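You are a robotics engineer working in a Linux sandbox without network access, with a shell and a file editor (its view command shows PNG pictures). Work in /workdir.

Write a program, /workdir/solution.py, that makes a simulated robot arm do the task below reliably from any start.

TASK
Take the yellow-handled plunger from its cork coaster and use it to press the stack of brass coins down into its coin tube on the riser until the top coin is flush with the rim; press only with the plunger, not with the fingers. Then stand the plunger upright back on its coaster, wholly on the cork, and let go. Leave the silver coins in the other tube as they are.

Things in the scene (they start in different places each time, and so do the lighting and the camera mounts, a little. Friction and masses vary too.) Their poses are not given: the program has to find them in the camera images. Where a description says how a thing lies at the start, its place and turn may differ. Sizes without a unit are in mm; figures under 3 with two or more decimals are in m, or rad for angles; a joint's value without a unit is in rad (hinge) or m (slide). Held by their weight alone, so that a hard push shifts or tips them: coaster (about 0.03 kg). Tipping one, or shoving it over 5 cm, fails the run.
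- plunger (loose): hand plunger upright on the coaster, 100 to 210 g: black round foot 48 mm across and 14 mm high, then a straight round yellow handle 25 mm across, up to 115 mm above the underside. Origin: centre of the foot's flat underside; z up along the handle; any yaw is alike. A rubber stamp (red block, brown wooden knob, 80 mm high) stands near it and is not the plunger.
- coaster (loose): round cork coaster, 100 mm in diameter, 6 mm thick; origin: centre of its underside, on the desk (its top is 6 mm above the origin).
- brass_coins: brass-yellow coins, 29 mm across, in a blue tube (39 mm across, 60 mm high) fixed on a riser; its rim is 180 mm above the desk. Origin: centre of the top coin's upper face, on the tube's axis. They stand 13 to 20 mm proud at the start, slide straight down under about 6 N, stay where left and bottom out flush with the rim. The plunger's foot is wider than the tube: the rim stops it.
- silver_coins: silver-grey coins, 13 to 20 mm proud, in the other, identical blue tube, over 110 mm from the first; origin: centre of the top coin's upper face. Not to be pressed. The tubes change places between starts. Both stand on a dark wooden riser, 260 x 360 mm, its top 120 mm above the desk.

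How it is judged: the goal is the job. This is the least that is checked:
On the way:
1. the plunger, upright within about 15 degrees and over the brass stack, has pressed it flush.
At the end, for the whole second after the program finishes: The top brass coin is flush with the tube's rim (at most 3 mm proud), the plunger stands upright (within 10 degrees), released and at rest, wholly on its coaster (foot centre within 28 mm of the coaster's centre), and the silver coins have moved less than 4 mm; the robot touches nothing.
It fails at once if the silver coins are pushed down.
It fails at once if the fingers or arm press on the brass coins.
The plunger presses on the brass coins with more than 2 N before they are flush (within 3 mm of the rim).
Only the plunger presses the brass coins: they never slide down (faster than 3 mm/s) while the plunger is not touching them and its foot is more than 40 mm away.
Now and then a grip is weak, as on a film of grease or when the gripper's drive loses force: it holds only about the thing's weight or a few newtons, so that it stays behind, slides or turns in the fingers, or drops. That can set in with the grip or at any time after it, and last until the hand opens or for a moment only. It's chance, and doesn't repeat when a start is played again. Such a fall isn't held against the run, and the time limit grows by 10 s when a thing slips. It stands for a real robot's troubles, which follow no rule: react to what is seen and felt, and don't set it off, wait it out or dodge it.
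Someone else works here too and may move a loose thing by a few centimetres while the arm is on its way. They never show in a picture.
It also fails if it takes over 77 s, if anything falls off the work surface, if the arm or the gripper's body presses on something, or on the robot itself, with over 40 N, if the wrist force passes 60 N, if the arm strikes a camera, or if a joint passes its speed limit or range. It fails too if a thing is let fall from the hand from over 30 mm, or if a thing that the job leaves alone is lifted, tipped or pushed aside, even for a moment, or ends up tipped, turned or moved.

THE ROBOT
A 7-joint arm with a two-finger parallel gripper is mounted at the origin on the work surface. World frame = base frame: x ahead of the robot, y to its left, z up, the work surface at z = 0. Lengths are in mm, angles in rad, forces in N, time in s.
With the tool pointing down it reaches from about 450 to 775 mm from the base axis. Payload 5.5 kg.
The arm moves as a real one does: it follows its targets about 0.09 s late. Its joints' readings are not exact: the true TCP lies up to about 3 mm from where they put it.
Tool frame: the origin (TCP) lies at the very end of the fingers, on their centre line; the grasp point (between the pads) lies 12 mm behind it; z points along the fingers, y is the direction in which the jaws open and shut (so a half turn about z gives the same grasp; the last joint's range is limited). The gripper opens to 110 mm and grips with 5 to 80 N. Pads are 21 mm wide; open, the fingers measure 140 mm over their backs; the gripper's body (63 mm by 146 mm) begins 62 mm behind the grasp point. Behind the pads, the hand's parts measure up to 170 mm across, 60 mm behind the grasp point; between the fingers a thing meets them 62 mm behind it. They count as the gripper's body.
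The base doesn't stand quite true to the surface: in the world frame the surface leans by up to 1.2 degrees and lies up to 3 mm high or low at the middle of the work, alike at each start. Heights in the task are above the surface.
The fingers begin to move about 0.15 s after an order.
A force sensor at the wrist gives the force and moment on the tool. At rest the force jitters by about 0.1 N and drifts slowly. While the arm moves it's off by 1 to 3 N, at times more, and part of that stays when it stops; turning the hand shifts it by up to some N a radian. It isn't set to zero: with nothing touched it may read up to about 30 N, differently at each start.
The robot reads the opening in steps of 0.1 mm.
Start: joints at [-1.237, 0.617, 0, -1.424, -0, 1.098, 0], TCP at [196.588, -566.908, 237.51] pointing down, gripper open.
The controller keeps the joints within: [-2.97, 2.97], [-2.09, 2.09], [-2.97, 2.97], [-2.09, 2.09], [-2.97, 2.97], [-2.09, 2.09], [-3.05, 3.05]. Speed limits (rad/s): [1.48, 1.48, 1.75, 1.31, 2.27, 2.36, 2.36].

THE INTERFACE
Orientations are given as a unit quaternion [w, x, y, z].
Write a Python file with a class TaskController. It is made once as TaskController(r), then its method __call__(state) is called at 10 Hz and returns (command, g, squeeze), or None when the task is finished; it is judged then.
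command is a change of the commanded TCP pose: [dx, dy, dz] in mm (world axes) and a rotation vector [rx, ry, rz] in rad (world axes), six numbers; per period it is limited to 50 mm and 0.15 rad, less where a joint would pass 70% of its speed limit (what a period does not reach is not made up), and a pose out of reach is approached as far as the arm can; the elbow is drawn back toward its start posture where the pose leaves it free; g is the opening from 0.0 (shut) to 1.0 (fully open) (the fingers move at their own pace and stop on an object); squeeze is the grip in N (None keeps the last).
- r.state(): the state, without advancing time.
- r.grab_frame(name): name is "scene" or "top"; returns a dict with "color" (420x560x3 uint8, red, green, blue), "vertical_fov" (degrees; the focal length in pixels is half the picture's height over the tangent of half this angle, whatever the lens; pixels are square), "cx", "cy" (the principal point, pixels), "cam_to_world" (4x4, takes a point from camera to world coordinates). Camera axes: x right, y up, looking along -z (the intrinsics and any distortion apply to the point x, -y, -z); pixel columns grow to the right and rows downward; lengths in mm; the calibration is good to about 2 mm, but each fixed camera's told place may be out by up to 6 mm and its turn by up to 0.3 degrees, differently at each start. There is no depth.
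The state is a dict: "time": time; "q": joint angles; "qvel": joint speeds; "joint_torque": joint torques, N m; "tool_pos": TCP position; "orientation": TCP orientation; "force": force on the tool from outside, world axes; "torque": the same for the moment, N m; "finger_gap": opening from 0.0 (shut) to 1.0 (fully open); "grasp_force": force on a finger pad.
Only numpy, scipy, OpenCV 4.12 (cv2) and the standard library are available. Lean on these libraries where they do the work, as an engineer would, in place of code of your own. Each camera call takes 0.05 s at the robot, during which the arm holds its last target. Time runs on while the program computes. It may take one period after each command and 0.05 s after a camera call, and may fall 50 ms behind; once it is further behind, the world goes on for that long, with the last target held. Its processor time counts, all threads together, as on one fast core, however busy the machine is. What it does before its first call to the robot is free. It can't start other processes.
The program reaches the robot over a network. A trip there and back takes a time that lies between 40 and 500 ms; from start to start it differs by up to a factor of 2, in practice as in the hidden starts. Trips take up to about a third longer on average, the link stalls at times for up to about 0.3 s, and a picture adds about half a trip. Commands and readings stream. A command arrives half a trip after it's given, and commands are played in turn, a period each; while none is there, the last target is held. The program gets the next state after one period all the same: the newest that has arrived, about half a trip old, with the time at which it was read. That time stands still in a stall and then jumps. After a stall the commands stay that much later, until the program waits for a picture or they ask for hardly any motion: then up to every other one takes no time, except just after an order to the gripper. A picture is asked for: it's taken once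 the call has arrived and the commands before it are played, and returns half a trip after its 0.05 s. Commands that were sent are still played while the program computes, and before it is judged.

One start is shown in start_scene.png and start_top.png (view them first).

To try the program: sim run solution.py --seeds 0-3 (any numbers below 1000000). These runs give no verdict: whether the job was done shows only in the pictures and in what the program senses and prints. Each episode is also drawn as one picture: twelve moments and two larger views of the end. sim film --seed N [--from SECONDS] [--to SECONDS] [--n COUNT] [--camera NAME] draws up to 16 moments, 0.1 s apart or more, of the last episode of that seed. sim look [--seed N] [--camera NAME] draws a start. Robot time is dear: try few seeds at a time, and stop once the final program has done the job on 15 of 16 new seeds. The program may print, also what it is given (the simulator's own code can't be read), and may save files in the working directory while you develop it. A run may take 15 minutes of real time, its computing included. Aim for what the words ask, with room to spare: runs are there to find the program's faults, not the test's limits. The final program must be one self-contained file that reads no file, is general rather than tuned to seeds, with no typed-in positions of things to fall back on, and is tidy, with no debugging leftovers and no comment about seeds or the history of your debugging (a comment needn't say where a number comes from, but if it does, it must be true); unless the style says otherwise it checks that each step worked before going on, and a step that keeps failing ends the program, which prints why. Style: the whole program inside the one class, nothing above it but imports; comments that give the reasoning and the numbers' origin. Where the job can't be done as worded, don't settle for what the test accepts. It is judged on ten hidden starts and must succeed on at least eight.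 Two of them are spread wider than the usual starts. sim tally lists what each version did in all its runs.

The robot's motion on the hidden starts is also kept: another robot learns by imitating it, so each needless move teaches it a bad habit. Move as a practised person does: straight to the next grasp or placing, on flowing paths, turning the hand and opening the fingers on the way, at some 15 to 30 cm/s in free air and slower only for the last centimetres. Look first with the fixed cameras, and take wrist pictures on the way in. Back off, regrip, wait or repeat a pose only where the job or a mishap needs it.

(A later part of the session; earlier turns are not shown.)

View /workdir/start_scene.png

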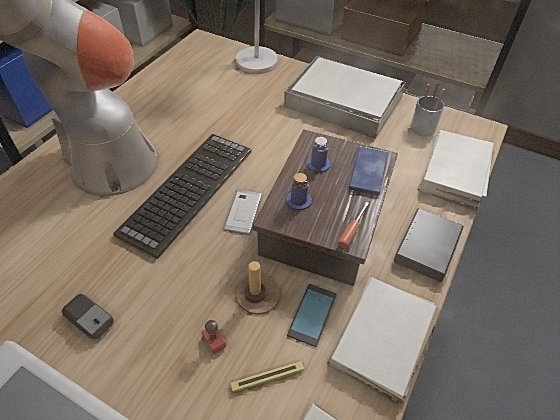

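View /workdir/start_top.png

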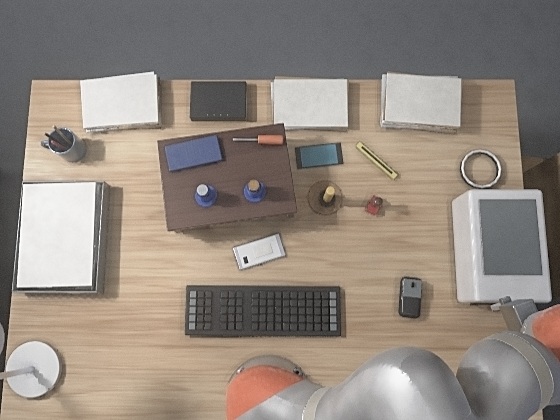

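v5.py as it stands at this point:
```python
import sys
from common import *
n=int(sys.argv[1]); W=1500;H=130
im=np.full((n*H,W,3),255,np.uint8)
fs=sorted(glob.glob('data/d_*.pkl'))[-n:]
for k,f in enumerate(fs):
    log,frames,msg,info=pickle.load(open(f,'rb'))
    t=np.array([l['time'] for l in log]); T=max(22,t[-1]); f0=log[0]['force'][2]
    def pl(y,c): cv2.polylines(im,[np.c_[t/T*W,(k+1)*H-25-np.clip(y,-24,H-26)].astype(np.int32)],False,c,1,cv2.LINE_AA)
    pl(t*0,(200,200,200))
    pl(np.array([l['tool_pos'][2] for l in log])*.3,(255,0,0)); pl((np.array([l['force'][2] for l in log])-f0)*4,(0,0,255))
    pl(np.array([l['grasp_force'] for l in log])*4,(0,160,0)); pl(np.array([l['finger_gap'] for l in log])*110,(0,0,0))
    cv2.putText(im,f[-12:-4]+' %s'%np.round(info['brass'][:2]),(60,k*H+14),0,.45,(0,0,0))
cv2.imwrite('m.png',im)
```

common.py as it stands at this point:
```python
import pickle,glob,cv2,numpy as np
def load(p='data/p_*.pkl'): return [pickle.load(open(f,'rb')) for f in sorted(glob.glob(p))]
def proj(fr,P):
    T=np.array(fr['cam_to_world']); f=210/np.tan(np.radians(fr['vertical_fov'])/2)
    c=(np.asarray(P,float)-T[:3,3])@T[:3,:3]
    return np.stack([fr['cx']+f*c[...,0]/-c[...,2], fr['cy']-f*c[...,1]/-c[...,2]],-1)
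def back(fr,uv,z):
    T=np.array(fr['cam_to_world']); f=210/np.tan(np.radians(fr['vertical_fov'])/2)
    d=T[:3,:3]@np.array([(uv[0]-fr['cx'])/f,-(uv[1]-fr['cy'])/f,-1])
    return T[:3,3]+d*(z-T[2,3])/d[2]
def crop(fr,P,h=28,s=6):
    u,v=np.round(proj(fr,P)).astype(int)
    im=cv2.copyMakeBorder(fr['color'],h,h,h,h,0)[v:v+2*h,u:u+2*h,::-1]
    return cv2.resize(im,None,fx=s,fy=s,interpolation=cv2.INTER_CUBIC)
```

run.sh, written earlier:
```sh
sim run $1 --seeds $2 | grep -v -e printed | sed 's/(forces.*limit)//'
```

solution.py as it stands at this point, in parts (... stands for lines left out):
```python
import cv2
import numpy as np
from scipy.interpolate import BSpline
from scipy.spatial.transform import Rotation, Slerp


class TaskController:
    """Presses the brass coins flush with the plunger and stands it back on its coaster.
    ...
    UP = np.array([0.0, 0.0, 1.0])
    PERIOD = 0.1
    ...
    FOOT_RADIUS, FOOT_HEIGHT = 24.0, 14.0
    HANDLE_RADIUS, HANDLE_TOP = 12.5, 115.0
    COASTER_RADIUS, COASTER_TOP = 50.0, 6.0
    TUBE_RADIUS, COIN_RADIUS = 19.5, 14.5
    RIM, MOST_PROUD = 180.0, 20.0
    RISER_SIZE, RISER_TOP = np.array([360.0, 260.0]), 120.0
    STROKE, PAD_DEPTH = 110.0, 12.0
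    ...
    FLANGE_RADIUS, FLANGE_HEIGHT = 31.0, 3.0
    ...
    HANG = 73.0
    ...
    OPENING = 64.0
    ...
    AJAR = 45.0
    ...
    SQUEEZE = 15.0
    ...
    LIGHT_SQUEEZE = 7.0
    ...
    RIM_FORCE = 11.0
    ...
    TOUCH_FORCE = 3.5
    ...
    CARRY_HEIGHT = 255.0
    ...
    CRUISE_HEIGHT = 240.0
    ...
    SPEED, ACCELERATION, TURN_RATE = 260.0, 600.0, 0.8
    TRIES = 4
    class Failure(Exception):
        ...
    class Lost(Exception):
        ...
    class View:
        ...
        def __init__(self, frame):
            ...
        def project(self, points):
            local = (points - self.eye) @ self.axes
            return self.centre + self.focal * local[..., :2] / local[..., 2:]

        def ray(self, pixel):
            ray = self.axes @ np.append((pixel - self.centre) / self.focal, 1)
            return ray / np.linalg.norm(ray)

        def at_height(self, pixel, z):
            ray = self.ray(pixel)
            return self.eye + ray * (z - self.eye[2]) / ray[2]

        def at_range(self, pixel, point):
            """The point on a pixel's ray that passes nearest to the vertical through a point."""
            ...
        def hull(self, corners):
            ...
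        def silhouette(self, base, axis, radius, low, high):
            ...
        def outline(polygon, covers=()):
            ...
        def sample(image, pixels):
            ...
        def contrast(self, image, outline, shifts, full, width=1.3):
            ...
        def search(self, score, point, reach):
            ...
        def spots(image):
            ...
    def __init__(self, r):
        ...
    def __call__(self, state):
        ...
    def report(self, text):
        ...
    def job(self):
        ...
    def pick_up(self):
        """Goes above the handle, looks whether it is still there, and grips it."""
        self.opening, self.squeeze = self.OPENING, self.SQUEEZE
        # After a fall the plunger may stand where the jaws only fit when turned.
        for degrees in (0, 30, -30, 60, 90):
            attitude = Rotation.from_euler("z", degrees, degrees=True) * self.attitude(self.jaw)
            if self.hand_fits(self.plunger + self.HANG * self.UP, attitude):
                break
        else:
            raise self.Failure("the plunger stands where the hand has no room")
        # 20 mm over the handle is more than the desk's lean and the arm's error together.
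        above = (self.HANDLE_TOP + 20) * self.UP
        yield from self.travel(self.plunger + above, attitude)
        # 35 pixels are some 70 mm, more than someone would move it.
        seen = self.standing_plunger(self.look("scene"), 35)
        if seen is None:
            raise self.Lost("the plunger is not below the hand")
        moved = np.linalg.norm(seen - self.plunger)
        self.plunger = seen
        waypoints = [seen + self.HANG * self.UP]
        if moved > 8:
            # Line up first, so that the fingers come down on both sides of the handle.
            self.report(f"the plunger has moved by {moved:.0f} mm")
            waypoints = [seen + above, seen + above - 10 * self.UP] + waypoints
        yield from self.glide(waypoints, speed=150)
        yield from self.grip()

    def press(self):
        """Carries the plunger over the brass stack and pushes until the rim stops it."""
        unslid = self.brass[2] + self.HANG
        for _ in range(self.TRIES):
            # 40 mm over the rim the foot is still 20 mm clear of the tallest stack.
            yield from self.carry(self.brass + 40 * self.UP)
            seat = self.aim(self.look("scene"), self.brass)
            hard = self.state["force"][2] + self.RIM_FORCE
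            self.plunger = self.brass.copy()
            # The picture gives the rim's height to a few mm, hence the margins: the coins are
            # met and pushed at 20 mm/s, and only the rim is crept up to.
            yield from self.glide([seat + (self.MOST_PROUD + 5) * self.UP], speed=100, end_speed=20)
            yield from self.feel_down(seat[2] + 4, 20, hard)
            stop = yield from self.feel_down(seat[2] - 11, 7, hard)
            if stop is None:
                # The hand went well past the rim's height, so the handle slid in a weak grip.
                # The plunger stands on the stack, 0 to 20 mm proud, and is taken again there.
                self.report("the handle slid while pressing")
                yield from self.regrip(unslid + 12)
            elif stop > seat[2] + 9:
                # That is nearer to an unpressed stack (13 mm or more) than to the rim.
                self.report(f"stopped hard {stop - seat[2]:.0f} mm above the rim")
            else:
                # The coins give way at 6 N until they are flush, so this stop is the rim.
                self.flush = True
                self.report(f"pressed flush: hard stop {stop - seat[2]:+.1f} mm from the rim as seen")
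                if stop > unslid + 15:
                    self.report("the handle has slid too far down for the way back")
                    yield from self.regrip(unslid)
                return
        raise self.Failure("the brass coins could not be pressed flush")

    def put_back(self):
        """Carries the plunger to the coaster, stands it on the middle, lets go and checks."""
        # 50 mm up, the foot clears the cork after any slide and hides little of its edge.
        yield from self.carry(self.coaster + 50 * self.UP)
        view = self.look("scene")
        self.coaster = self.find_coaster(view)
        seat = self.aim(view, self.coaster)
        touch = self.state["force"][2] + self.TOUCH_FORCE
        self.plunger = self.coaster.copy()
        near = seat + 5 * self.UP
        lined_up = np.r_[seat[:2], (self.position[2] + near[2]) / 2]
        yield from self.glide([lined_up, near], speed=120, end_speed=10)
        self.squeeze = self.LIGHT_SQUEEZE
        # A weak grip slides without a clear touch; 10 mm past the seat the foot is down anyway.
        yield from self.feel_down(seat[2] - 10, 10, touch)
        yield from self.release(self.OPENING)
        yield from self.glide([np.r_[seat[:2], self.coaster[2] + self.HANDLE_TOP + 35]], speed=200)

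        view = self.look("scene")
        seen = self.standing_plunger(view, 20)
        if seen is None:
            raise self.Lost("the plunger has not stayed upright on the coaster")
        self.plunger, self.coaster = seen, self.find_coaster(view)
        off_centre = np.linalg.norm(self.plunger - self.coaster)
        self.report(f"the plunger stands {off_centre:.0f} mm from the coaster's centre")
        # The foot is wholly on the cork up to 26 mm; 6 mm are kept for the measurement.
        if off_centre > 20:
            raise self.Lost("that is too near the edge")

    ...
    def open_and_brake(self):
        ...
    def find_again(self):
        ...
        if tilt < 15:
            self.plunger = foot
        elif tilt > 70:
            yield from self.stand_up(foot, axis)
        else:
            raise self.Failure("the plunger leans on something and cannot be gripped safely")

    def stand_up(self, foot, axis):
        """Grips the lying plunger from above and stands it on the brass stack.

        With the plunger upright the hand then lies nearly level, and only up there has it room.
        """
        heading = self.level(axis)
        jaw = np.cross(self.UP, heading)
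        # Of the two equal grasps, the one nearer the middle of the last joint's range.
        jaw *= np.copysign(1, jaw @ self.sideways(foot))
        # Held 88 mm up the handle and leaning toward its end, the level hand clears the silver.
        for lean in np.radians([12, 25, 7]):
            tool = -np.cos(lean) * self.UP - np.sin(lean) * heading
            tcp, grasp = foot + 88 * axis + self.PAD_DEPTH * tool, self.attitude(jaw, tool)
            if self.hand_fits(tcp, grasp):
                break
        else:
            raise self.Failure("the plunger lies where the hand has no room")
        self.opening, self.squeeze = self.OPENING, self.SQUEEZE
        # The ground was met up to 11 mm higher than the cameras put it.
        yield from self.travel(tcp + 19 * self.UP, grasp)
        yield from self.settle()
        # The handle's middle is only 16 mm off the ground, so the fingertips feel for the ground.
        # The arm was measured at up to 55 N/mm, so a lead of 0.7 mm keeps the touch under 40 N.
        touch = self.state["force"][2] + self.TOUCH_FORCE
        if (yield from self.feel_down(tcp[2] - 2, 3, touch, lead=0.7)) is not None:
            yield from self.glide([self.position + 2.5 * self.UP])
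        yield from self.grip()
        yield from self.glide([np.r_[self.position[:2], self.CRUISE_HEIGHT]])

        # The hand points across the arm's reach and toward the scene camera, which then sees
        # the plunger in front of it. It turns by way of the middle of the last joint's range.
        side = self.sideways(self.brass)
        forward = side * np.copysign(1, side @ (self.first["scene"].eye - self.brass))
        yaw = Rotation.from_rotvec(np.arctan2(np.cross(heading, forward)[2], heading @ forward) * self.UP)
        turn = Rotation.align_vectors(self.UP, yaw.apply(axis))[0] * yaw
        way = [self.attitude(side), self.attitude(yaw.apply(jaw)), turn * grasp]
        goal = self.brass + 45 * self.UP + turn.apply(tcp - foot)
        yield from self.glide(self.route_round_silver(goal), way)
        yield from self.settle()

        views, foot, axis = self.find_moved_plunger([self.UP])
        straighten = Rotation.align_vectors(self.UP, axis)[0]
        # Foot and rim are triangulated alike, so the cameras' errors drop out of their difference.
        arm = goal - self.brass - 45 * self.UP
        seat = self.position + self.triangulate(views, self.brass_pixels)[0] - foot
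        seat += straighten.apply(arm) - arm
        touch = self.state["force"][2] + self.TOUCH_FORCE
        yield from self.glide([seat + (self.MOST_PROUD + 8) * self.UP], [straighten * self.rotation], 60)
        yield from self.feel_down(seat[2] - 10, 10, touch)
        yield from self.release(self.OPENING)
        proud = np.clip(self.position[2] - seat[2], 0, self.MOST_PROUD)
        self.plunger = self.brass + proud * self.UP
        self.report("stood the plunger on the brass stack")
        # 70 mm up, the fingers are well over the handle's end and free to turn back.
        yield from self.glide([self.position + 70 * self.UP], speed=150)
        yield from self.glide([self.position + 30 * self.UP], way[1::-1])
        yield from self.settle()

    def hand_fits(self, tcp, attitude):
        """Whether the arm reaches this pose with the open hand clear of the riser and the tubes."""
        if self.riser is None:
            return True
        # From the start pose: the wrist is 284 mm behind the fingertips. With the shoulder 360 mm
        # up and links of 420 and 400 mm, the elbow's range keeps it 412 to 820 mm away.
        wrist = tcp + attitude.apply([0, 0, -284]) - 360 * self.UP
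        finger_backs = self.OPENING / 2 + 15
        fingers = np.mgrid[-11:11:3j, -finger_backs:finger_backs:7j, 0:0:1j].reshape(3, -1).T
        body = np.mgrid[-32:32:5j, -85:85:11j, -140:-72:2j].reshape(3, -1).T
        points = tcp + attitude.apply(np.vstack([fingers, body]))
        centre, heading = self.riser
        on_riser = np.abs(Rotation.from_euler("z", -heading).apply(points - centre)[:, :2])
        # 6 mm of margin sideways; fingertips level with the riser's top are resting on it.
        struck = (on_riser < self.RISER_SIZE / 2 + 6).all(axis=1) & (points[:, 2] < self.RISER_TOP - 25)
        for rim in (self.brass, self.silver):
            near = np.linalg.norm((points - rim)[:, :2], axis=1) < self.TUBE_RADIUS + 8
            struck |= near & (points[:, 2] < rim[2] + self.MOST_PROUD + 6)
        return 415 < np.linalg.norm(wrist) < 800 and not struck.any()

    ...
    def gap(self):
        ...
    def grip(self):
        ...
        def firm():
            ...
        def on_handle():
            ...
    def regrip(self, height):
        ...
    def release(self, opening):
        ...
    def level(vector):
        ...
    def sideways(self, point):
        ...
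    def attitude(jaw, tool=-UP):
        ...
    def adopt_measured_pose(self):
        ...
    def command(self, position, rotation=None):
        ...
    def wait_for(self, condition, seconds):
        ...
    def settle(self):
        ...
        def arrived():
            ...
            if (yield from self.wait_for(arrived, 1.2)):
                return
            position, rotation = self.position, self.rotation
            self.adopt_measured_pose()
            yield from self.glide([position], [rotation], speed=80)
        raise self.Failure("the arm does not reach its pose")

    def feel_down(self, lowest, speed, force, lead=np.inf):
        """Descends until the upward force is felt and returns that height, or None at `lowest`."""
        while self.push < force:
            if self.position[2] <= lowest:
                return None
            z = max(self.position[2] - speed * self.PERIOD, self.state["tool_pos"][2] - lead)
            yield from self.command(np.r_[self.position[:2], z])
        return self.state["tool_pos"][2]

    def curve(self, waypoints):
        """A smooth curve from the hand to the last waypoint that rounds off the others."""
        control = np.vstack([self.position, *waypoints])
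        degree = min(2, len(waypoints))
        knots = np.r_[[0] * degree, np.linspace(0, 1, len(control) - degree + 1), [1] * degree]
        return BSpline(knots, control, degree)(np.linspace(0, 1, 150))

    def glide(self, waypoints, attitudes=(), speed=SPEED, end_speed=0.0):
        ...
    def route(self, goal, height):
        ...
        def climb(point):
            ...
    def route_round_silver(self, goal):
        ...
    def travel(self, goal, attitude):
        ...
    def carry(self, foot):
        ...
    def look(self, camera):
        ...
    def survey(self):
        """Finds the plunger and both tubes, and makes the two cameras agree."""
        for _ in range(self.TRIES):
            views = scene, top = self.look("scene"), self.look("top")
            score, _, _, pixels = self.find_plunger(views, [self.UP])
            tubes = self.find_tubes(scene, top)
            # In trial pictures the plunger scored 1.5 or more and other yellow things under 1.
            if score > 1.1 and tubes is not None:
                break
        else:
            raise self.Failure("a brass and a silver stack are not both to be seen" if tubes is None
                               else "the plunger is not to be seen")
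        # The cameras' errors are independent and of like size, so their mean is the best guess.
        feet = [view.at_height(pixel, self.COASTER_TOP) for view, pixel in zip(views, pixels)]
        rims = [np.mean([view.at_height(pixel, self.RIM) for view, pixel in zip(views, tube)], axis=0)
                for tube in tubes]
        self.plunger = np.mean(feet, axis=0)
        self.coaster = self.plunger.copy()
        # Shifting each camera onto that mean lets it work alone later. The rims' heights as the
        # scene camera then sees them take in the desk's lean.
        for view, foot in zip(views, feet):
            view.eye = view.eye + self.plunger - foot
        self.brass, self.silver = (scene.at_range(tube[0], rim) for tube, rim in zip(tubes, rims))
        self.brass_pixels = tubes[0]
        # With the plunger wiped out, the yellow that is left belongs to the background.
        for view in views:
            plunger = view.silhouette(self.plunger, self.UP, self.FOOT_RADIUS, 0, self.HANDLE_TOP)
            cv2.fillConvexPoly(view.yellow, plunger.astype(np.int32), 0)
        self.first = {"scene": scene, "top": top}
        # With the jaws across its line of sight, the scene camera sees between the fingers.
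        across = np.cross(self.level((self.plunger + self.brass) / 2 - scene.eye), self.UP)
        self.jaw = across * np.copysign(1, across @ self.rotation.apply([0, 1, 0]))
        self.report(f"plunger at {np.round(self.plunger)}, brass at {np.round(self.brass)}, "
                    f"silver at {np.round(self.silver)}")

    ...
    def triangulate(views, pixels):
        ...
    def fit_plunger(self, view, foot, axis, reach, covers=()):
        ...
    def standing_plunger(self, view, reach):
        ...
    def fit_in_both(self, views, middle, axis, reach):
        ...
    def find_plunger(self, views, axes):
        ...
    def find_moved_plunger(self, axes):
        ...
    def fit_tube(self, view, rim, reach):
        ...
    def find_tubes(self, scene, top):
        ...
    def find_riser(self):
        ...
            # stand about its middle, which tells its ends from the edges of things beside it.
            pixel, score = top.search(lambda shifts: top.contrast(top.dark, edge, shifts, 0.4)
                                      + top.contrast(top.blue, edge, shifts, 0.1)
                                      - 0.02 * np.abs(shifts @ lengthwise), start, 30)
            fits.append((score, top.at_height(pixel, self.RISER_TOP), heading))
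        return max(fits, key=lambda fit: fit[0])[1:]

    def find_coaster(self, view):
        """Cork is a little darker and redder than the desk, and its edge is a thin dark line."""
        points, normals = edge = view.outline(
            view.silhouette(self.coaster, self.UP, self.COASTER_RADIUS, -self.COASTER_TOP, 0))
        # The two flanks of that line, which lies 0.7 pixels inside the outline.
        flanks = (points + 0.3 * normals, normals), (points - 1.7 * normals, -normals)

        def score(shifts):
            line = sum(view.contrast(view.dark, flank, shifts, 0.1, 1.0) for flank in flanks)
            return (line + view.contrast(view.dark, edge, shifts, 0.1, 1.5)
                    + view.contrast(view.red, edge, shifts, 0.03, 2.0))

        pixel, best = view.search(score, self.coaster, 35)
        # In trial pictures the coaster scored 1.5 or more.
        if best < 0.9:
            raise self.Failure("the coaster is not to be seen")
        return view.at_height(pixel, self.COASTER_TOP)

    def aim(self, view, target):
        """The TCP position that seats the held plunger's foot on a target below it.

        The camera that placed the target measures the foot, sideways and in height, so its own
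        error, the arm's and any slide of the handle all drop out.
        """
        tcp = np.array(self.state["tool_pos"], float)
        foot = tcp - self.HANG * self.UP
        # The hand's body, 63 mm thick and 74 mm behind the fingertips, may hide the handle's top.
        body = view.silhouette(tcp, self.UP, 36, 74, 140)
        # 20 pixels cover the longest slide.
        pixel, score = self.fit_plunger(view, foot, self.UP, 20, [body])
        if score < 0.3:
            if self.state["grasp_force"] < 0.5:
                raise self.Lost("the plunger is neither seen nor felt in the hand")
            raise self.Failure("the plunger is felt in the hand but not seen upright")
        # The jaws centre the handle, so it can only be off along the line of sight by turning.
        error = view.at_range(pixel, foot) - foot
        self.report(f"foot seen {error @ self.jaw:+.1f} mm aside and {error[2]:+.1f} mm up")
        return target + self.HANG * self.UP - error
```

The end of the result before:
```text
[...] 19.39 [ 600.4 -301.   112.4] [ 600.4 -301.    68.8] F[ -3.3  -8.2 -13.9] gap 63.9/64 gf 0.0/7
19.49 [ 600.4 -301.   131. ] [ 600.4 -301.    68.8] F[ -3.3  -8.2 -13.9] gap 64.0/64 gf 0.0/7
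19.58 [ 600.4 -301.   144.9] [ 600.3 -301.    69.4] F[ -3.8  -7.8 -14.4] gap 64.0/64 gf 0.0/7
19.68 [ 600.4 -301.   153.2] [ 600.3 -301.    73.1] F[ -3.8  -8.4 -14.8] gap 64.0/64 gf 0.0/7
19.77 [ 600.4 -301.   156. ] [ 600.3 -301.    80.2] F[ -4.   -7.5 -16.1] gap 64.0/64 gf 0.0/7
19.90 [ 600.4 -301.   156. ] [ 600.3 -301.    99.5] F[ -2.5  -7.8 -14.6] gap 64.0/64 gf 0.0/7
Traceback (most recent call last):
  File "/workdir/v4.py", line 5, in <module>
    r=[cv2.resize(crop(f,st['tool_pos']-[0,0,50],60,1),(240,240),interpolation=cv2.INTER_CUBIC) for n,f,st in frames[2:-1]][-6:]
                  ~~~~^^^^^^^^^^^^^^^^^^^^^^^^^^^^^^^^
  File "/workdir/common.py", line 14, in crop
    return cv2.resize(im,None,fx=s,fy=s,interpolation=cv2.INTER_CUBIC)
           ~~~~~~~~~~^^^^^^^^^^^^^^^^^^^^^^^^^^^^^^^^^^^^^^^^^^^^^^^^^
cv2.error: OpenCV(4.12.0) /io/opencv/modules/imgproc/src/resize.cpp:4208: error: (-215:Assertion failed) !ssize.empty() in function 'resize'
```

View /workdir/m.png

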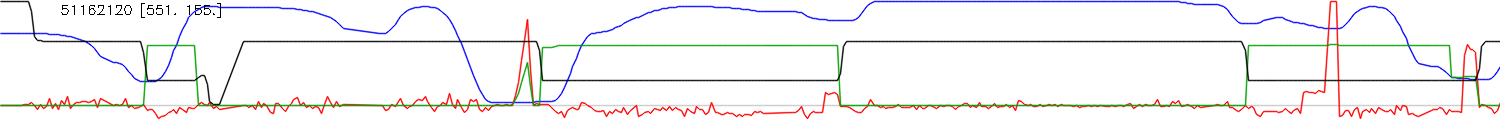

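```bash
cd /workdir; python3 - <<'E'
s=open('solution.py').read()
def rep(a,b):
    global s
    assert s.count(a)==1,a
    s=s.replace(a,b)
def between(a,b,new):
    global s
    i=s.index(a); j=s.index(b,i); s=s[:i]+new+s[j:]
between("        def at_height(","        def hull(",'''        def on_plane(self, pixel, point, normal):
            ray = self.ray(pixel)
            return self.eye + ray * (normal @ (point - self.eye)) / (normal @ ray)

        def at_height(self, pixel, z):
            return self.on_plane(pixel, np.array([0, 0, z]), np.array([0, 0, 1]))

''')
rep("        self.brass, self.silver = (scene.at_range(tube[0], rim) for tube, rim in zip(tubes, rims))\n",
"""        self.brass, self.silver = (scene.on_plane(tube[0], rim, self.level(rim - scene.eye))
                                   for tube, rim in zip(tubes, rims))
""")
rep("""        # The jaws centre the handle, so it can only be off along the line of sight by turning.
        error = view.at_range(pixel, foot) - foot
""","""        # Closing jaws shift the handle along their axis, and a weak grip lets it slide down.
        error = view.on_plane(pixel, foot, np.cross(self.jaw, self.UP)) - foot
""")
rep("""        seen = self.standing_plunger(self.look("scene"), 35)
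""","""        view = self.look("scene")
        seen = self.standing_plunger(view, 35)
""")
rep("""        moved = np.linalg.norm(seen - self.plunger)
""","""        if np.linalg.norm(seen - self.coaster) < 2 * self.COASTER_RADIUS:
            self.track_coaster(view)
        moved = np.linalg.norm(seen - self.plunger)
""")
rep("""            stop = yield from self.feel_down(seat[2] - 11, 7, hard)
            if stop is None:
""","""            yield from self.feel_down(seat[2] - 8, 7, hard)
            # The readings lag the commands by up to 0.8 s.
            stopped = yield from self.wait_for(lambda: self.push >= hard, 0.8)
            stop = self.state["tool_pos"][2]
            if not stopped:
""")
rep("self.regrip(unslid + 12)","self.regrip(unslid + 8)")
rep("""        self.coaster = self.find_coaster(view)
        seat =""","""        if not self.track_coaster(view):
            self.report("the coaster is not to be seen; going by its last place")
        seat =""")
rep("near = seat + 5 * self.UP","near = seat + 6 * self.UP")
rep("""        self.plunger, self.coaster = seen, self.find_coaster(view)
""","""        if not self.track_coaster(view):
            raise self.Failure("the plunger stands, but no coaster is to be seen under it")
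        self.plunger = seen
""")
rep('''    def find_coaster(self, view):
        """Cork is a little darker and redder than the desk, and its edge is a thin dark line."""
''','''    def track_coaster(self, view):
        """Updates the coaster's place and tells whether it was seen.

        Cork is a little darker and redder than the desk, and its edge is a thin dark line.
        """
''')
rep("""        if best < 0.9:
            raise self.Failure("the coaster is not to be seen")
        return view.at_height(pixel, self.COASTER_TOP)
""","""        seen = best > 1.1
        if seen:
            self.coaster = view.at_height(pixel, self.COASTER_TOP)
        return seen
""")
between("    def feel_down(","    def curve(",'''    def feel_down(self, lowest, speed, force, lead=np.inf):
        """Descends until the upward force is felt or the target is at `lowest`.

        The target stays within `lead` of the arm's last known place.
        """
        while self.push < force and self.position[2] > lowest:
            z = max(self.position[2] - speed * self.PERIOD, self.state["tool_pos"][2] - lead)
            yield from self.command(np.r_[self.position[:2], z])

''')
between("    def stand_up(","    def hand_fits(",'''    def stand_up(self, foot, axis):
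        """Grips the lying plunger from above and stands it on the brass stack.

        With the plunger upright the hand then lies nearly level, and only up there has it room.
        """
        heading = self.level(axis)
        jaw = np.cross(self.UP, heading)
        # Of the two equal grasps, the one nearer the middle of the last joint's range.
        jaw *= np.copysign(1, jaw @ self.sideways(foot))
        # The level hand is to point across the arm's reach and toward the scene camera, which
        # then sees the plunger in front of it.
        side = self.sideways(self.brass)
        forward = side * np.copysign(1, side @ (self.first["scene"].eye - self.brass))
        yaw = Rotation.from_euler("z", np.arctan2(np.cross(heading, forward)[2], heading @ forward))
        turn = Rotation.align_vectors(self.UP, yaw.apply(axis))[0] * yaw
        # A hold high on the handle, leaning toward its end, keeps the level hand above the
        # silver; a low and steep one needs less room where the plunger lies.
        for along, lean in itertools.product((88, 72, 56, 40), np.radians([12, 25, 5])):
            tool = -np.cos(lean) * self.UP - np.sin(lean) * heading
            grasp, hold = self.attitude(jaw, tool), along * axis + self.PAD_DEPTH * tool
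            if self.hand_fits(foot + hold, grasp) and self.hand_fits(self.brass + turn.apply(hold), turn * grasp):
                break
        else:
            raise self.Failure("the plunger lies where the hand has no room")
        yield from self.lift_lying(foot + hold, grasp)
        # Turning by way of the middle of the last joint's range never runs into its ends.
        way = [self.attitude(side), self.attitude(yaw.apply(jaw)), turn * grasp]
        yield from self.glide(self.route_round_silver(self.brass + 45 * self.UP + turn.apply(hold)), way)
        yield from self.settle()
        yield from self.set_on_stack(turn.apply(hold))
        # Over the handle's end, the fingers are free to turn back.
        clear = np.r_[self.position[:2], self.plunger[2] + self.HANDLE_TOP + 35]
        yield from self.glide([clear], speed=150)
        yield from self.glide([clear + 15 * self.UP], [way[1], way[0], self.attitude(self.jaw)])
        yield from self.settle()

    def lift_lying(self, tcp, attitude):
        """The lying handle's middle is only 16 mm up, so the fingertips feel for the ground."""
        self.opening, self.squeeze = self.OPENING, self.SQUEEZE
        # In a trial the ground was met 11 mm higher than the cameras put it.
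        yield from self.travel(tcp + 19 * self.UP, attitude)
        yield from self.settle()
        # The arm was measured at up to 55 N/mm, so a lead of 0.7 mm keeps the touch near 40 N at worst.
        yield from self.feel_down(tcp[2] - 2, 3, self.state["force"][2] + self.TOUCH_FORCE, lead=0.7)
        yield from self.glide([self.position + 2.5 * self.UP])
        yield from self.grip()
        yield from self.glide([np.r_[self.position[:2], self.CRUISE_HEIGHT]])

    def set_on_stack(self, hold):
        """Stands the plunger on the brass stack; `hold` leads from its foot to the TCP."""
        views, foot, axis = self.find_moved_plunger([self.UP])
        straighten = Rotation.align_vectors(self.UP, axis)[0]
        # Foot and rim are triangulated alike, so the cameras' errors drop out of their difference.
        rim = self.triangulate(views, self.brass_pixels)[0]
        seat = self.position + rim - foot + straighten.apply(hold) - hold
        touch = self.state["force"][2] + self.TOUCH_FORCE
        yield from self.glide([seat + (self.MOST_PROUD + 8) * self.UP], [straighten * self.rotation], 60)
        yield from self.feel_down(seat[2] - 10, 10, touch)
        yield from self.release(self.OPENING)
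        self.plunger = self.brass + np.clip(self.position[2] - seat[2], 0, self.MOST_PROUD) * self.UP
        self.report("stood the plunger on the brass stack")

''')
rep("""        points = tcp + attitude.apply(np.vstack([fingers, body]))
""","""        # The arm's last link, taken as 110 mm across.
        link = np.mgrid[-55:55:7j, -55:55:7j, -200:-146:3j].reshape(3, -1).T
        points = tcp + attitude.apply(np.vstack([fingers, body, link]))
""")
rep("-140:-72:2j","-140:-72:4j")
rep("import cv2\n","import itertools\n\nimport cv2\n")
open('solution.py','w').write(s)
E
cat solution.py wrap.txt inj.txt > dev.py; rm -f q/*; touch q/1_out_0.75; sh run.sh dev.py 21;  touch q/1_back_0.8 q/2_back_0.45 q/3_out_0.55 q/4_back_0.02; sh run.sh dev.py 24-27
```

```text
seed 21: ran (17.17 s, 0.82 s of it while the program computed)
  peaks : {'wrist_N': 2.81, 'joint_speed': 0.56}
      0.7 s  plunger at [ 513. -197.    6.], brass at [540. 326. 178.], silver at [543. 176. 179.]
    MODE ['out', '0.75']
      8.5 s  the plunger has left the fingers
     14.9 s  found the plunger at [359. 224.  18.], tilted by 101 degrees
     14.9 s  stopped: the plunger lies where the hand has no room
    min grip ratio 0.00 74511101.pkl
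seed 21 drawn, picture: /workdir/pics/film_46_21.png
1 run
seed 24: ran (43.24 s, 0.87 s of it while the program computed)
  peaks : {'wrist_N': 28.61, 'joint_speed': 0.46}
      0.6 s  plunger at [ 587. -145.    6.], brass at [559.  79. 179.], silver at [578. 222. 177.]
    MODE ['back', '0.8']
      8.1 s  foot seen -1.4 mm aside and +2.3 mm up
     10.6 s  pressed flush: hard stop -1.2 mm from the rim as seen
     11.9 s  the plunger has left the fingers
     16.5 s  found the plunger at [ 438. -213.   27.], tilted by 98 degrees
     41.5 s  stopped: the plunger is nowhere to be seen
    min grip ratio 0.00 67880727.pkl
seed 25: ran (57.06 s, 1.17 s of it while the program computed)
  peaks : {'wrist_N': 31.22, 'joint_speed': 0.38}
      0.8 s  plunger at [ 559. -294.    6.], brass at [563. 147. 177.], silver at [514.   1. 178.]
    MODE ['out', '0.55']
      8.0 s  the plunger has left the fingers
     13.7 s  found the plunger at [593.  21. 139.], tilted by 97 degrees
     33.3 s  stood the plunger on the brass stack
     44.7 s  foot seen -1.2 mm aside and -1.3 mm up
     47.5 s  pressed flush: hard stop -3.3 mm from the rim as seen
     51.2 s  foot seen -5.4 mm aside and -1.4 mm up
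     55.2 s  the plunger stands 2 mm from the coaster's centre
     55.2 s  done
    min grip ratio 0.00 25553696.pkl
seed 26: ran (19.37 s, 1.7 s of it while the program computed)
  peaks : {'wrist_N': 27.61, 'joint_speed': 0.3}
      0.5 s  plunger at [ 519. -174.    6.], brass at [499. 147. 178.], silver at [476. 295. 177.]
    MODE ['back', '0.45']
      7.7 s  foot seen -4.3 mm aside and +3.2 mm up
     10.2 s  pressed flush: hard stop -1.4 mm from the rim as seen
     12.1 s  the plunger has left the fingers
     16.4 s  found the plunger at [534. -81.  21.], tilted by 100 degrees
     16.4 s  stopped: the plunger lies where the hand has no room
    min grip ratio 0.00 81500196.pkl
seed 27: ran (62.63 s, 1.02 s of it while the program computed)
  peaks : {'wrist_N': 36.51, 'joint_speed': 0.53}
      0.8 s  plunger at [ 645. -254.    6.], brass at [541. 134. 177.], silver at [575. 309. 182.]
    MODE ['back', '0.02']
      8.9 s  foot seen +0.4 mm aside and +6.3 mm up
     11.2 s  pressed flush: hard stop +1.3 mm from the rim as seen
     14.0 s  the plunger has left the fingers
     19.4 s  found the plunger at [ 579. -311.   22.], tilted by 92 degrees
     45.4 s  stood the plunger on the brass stack
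     57.8 s  foot seen +4.9 mm aside and +4.8 mm up
     60.8 s  the plunger stands 5 mm from the coaster's centre
     60.8 s  done
    min grip ratio 0.00 67223456.pkl
seed 24 drawn, picture: /workdir/pics/film_50_24.png
seed 25 drawn, picture: /workdir/pics/film_50_25.png
seed 26 drawn, picture: /workdir/pics/film_50_26.png
seed 27 drawn, picture: /workdir/pics/film_50_27.png
4 run
```

View /workdir/pics/film_50_24.png

View /workdir/pics/film_50_26.png

```bash
cd /workdir; python3 v5.py 5; cp m.png m2.png; cat > v6.py <<'E'
from common import *
log,fr,msg,info=load('data/d_*67880727.pkl')[0]
r=[crop(f,info['brass']+[0,0,90],60,4) for n,f,st in fr[-3:-1]]
for n in ('25553696','67223456'):
    log,fr,msg,info=load('data/d_*%s.pkl'%n)[0]
    k=[i for i,x in enumerate(fr) if x[0]=='top'][-1]
    r+=[crop(f,info['brass']+[0,0,90],60,4) for n,f,st in fr[k-1:k+1]]
cv2.imwrite('m.png',np.vstack([np.hstack(r[0::2]),np.hstack(r[1::2])]))
E
python3 v6.py
```

View /workdir/m.png

View /workdir/m2.png

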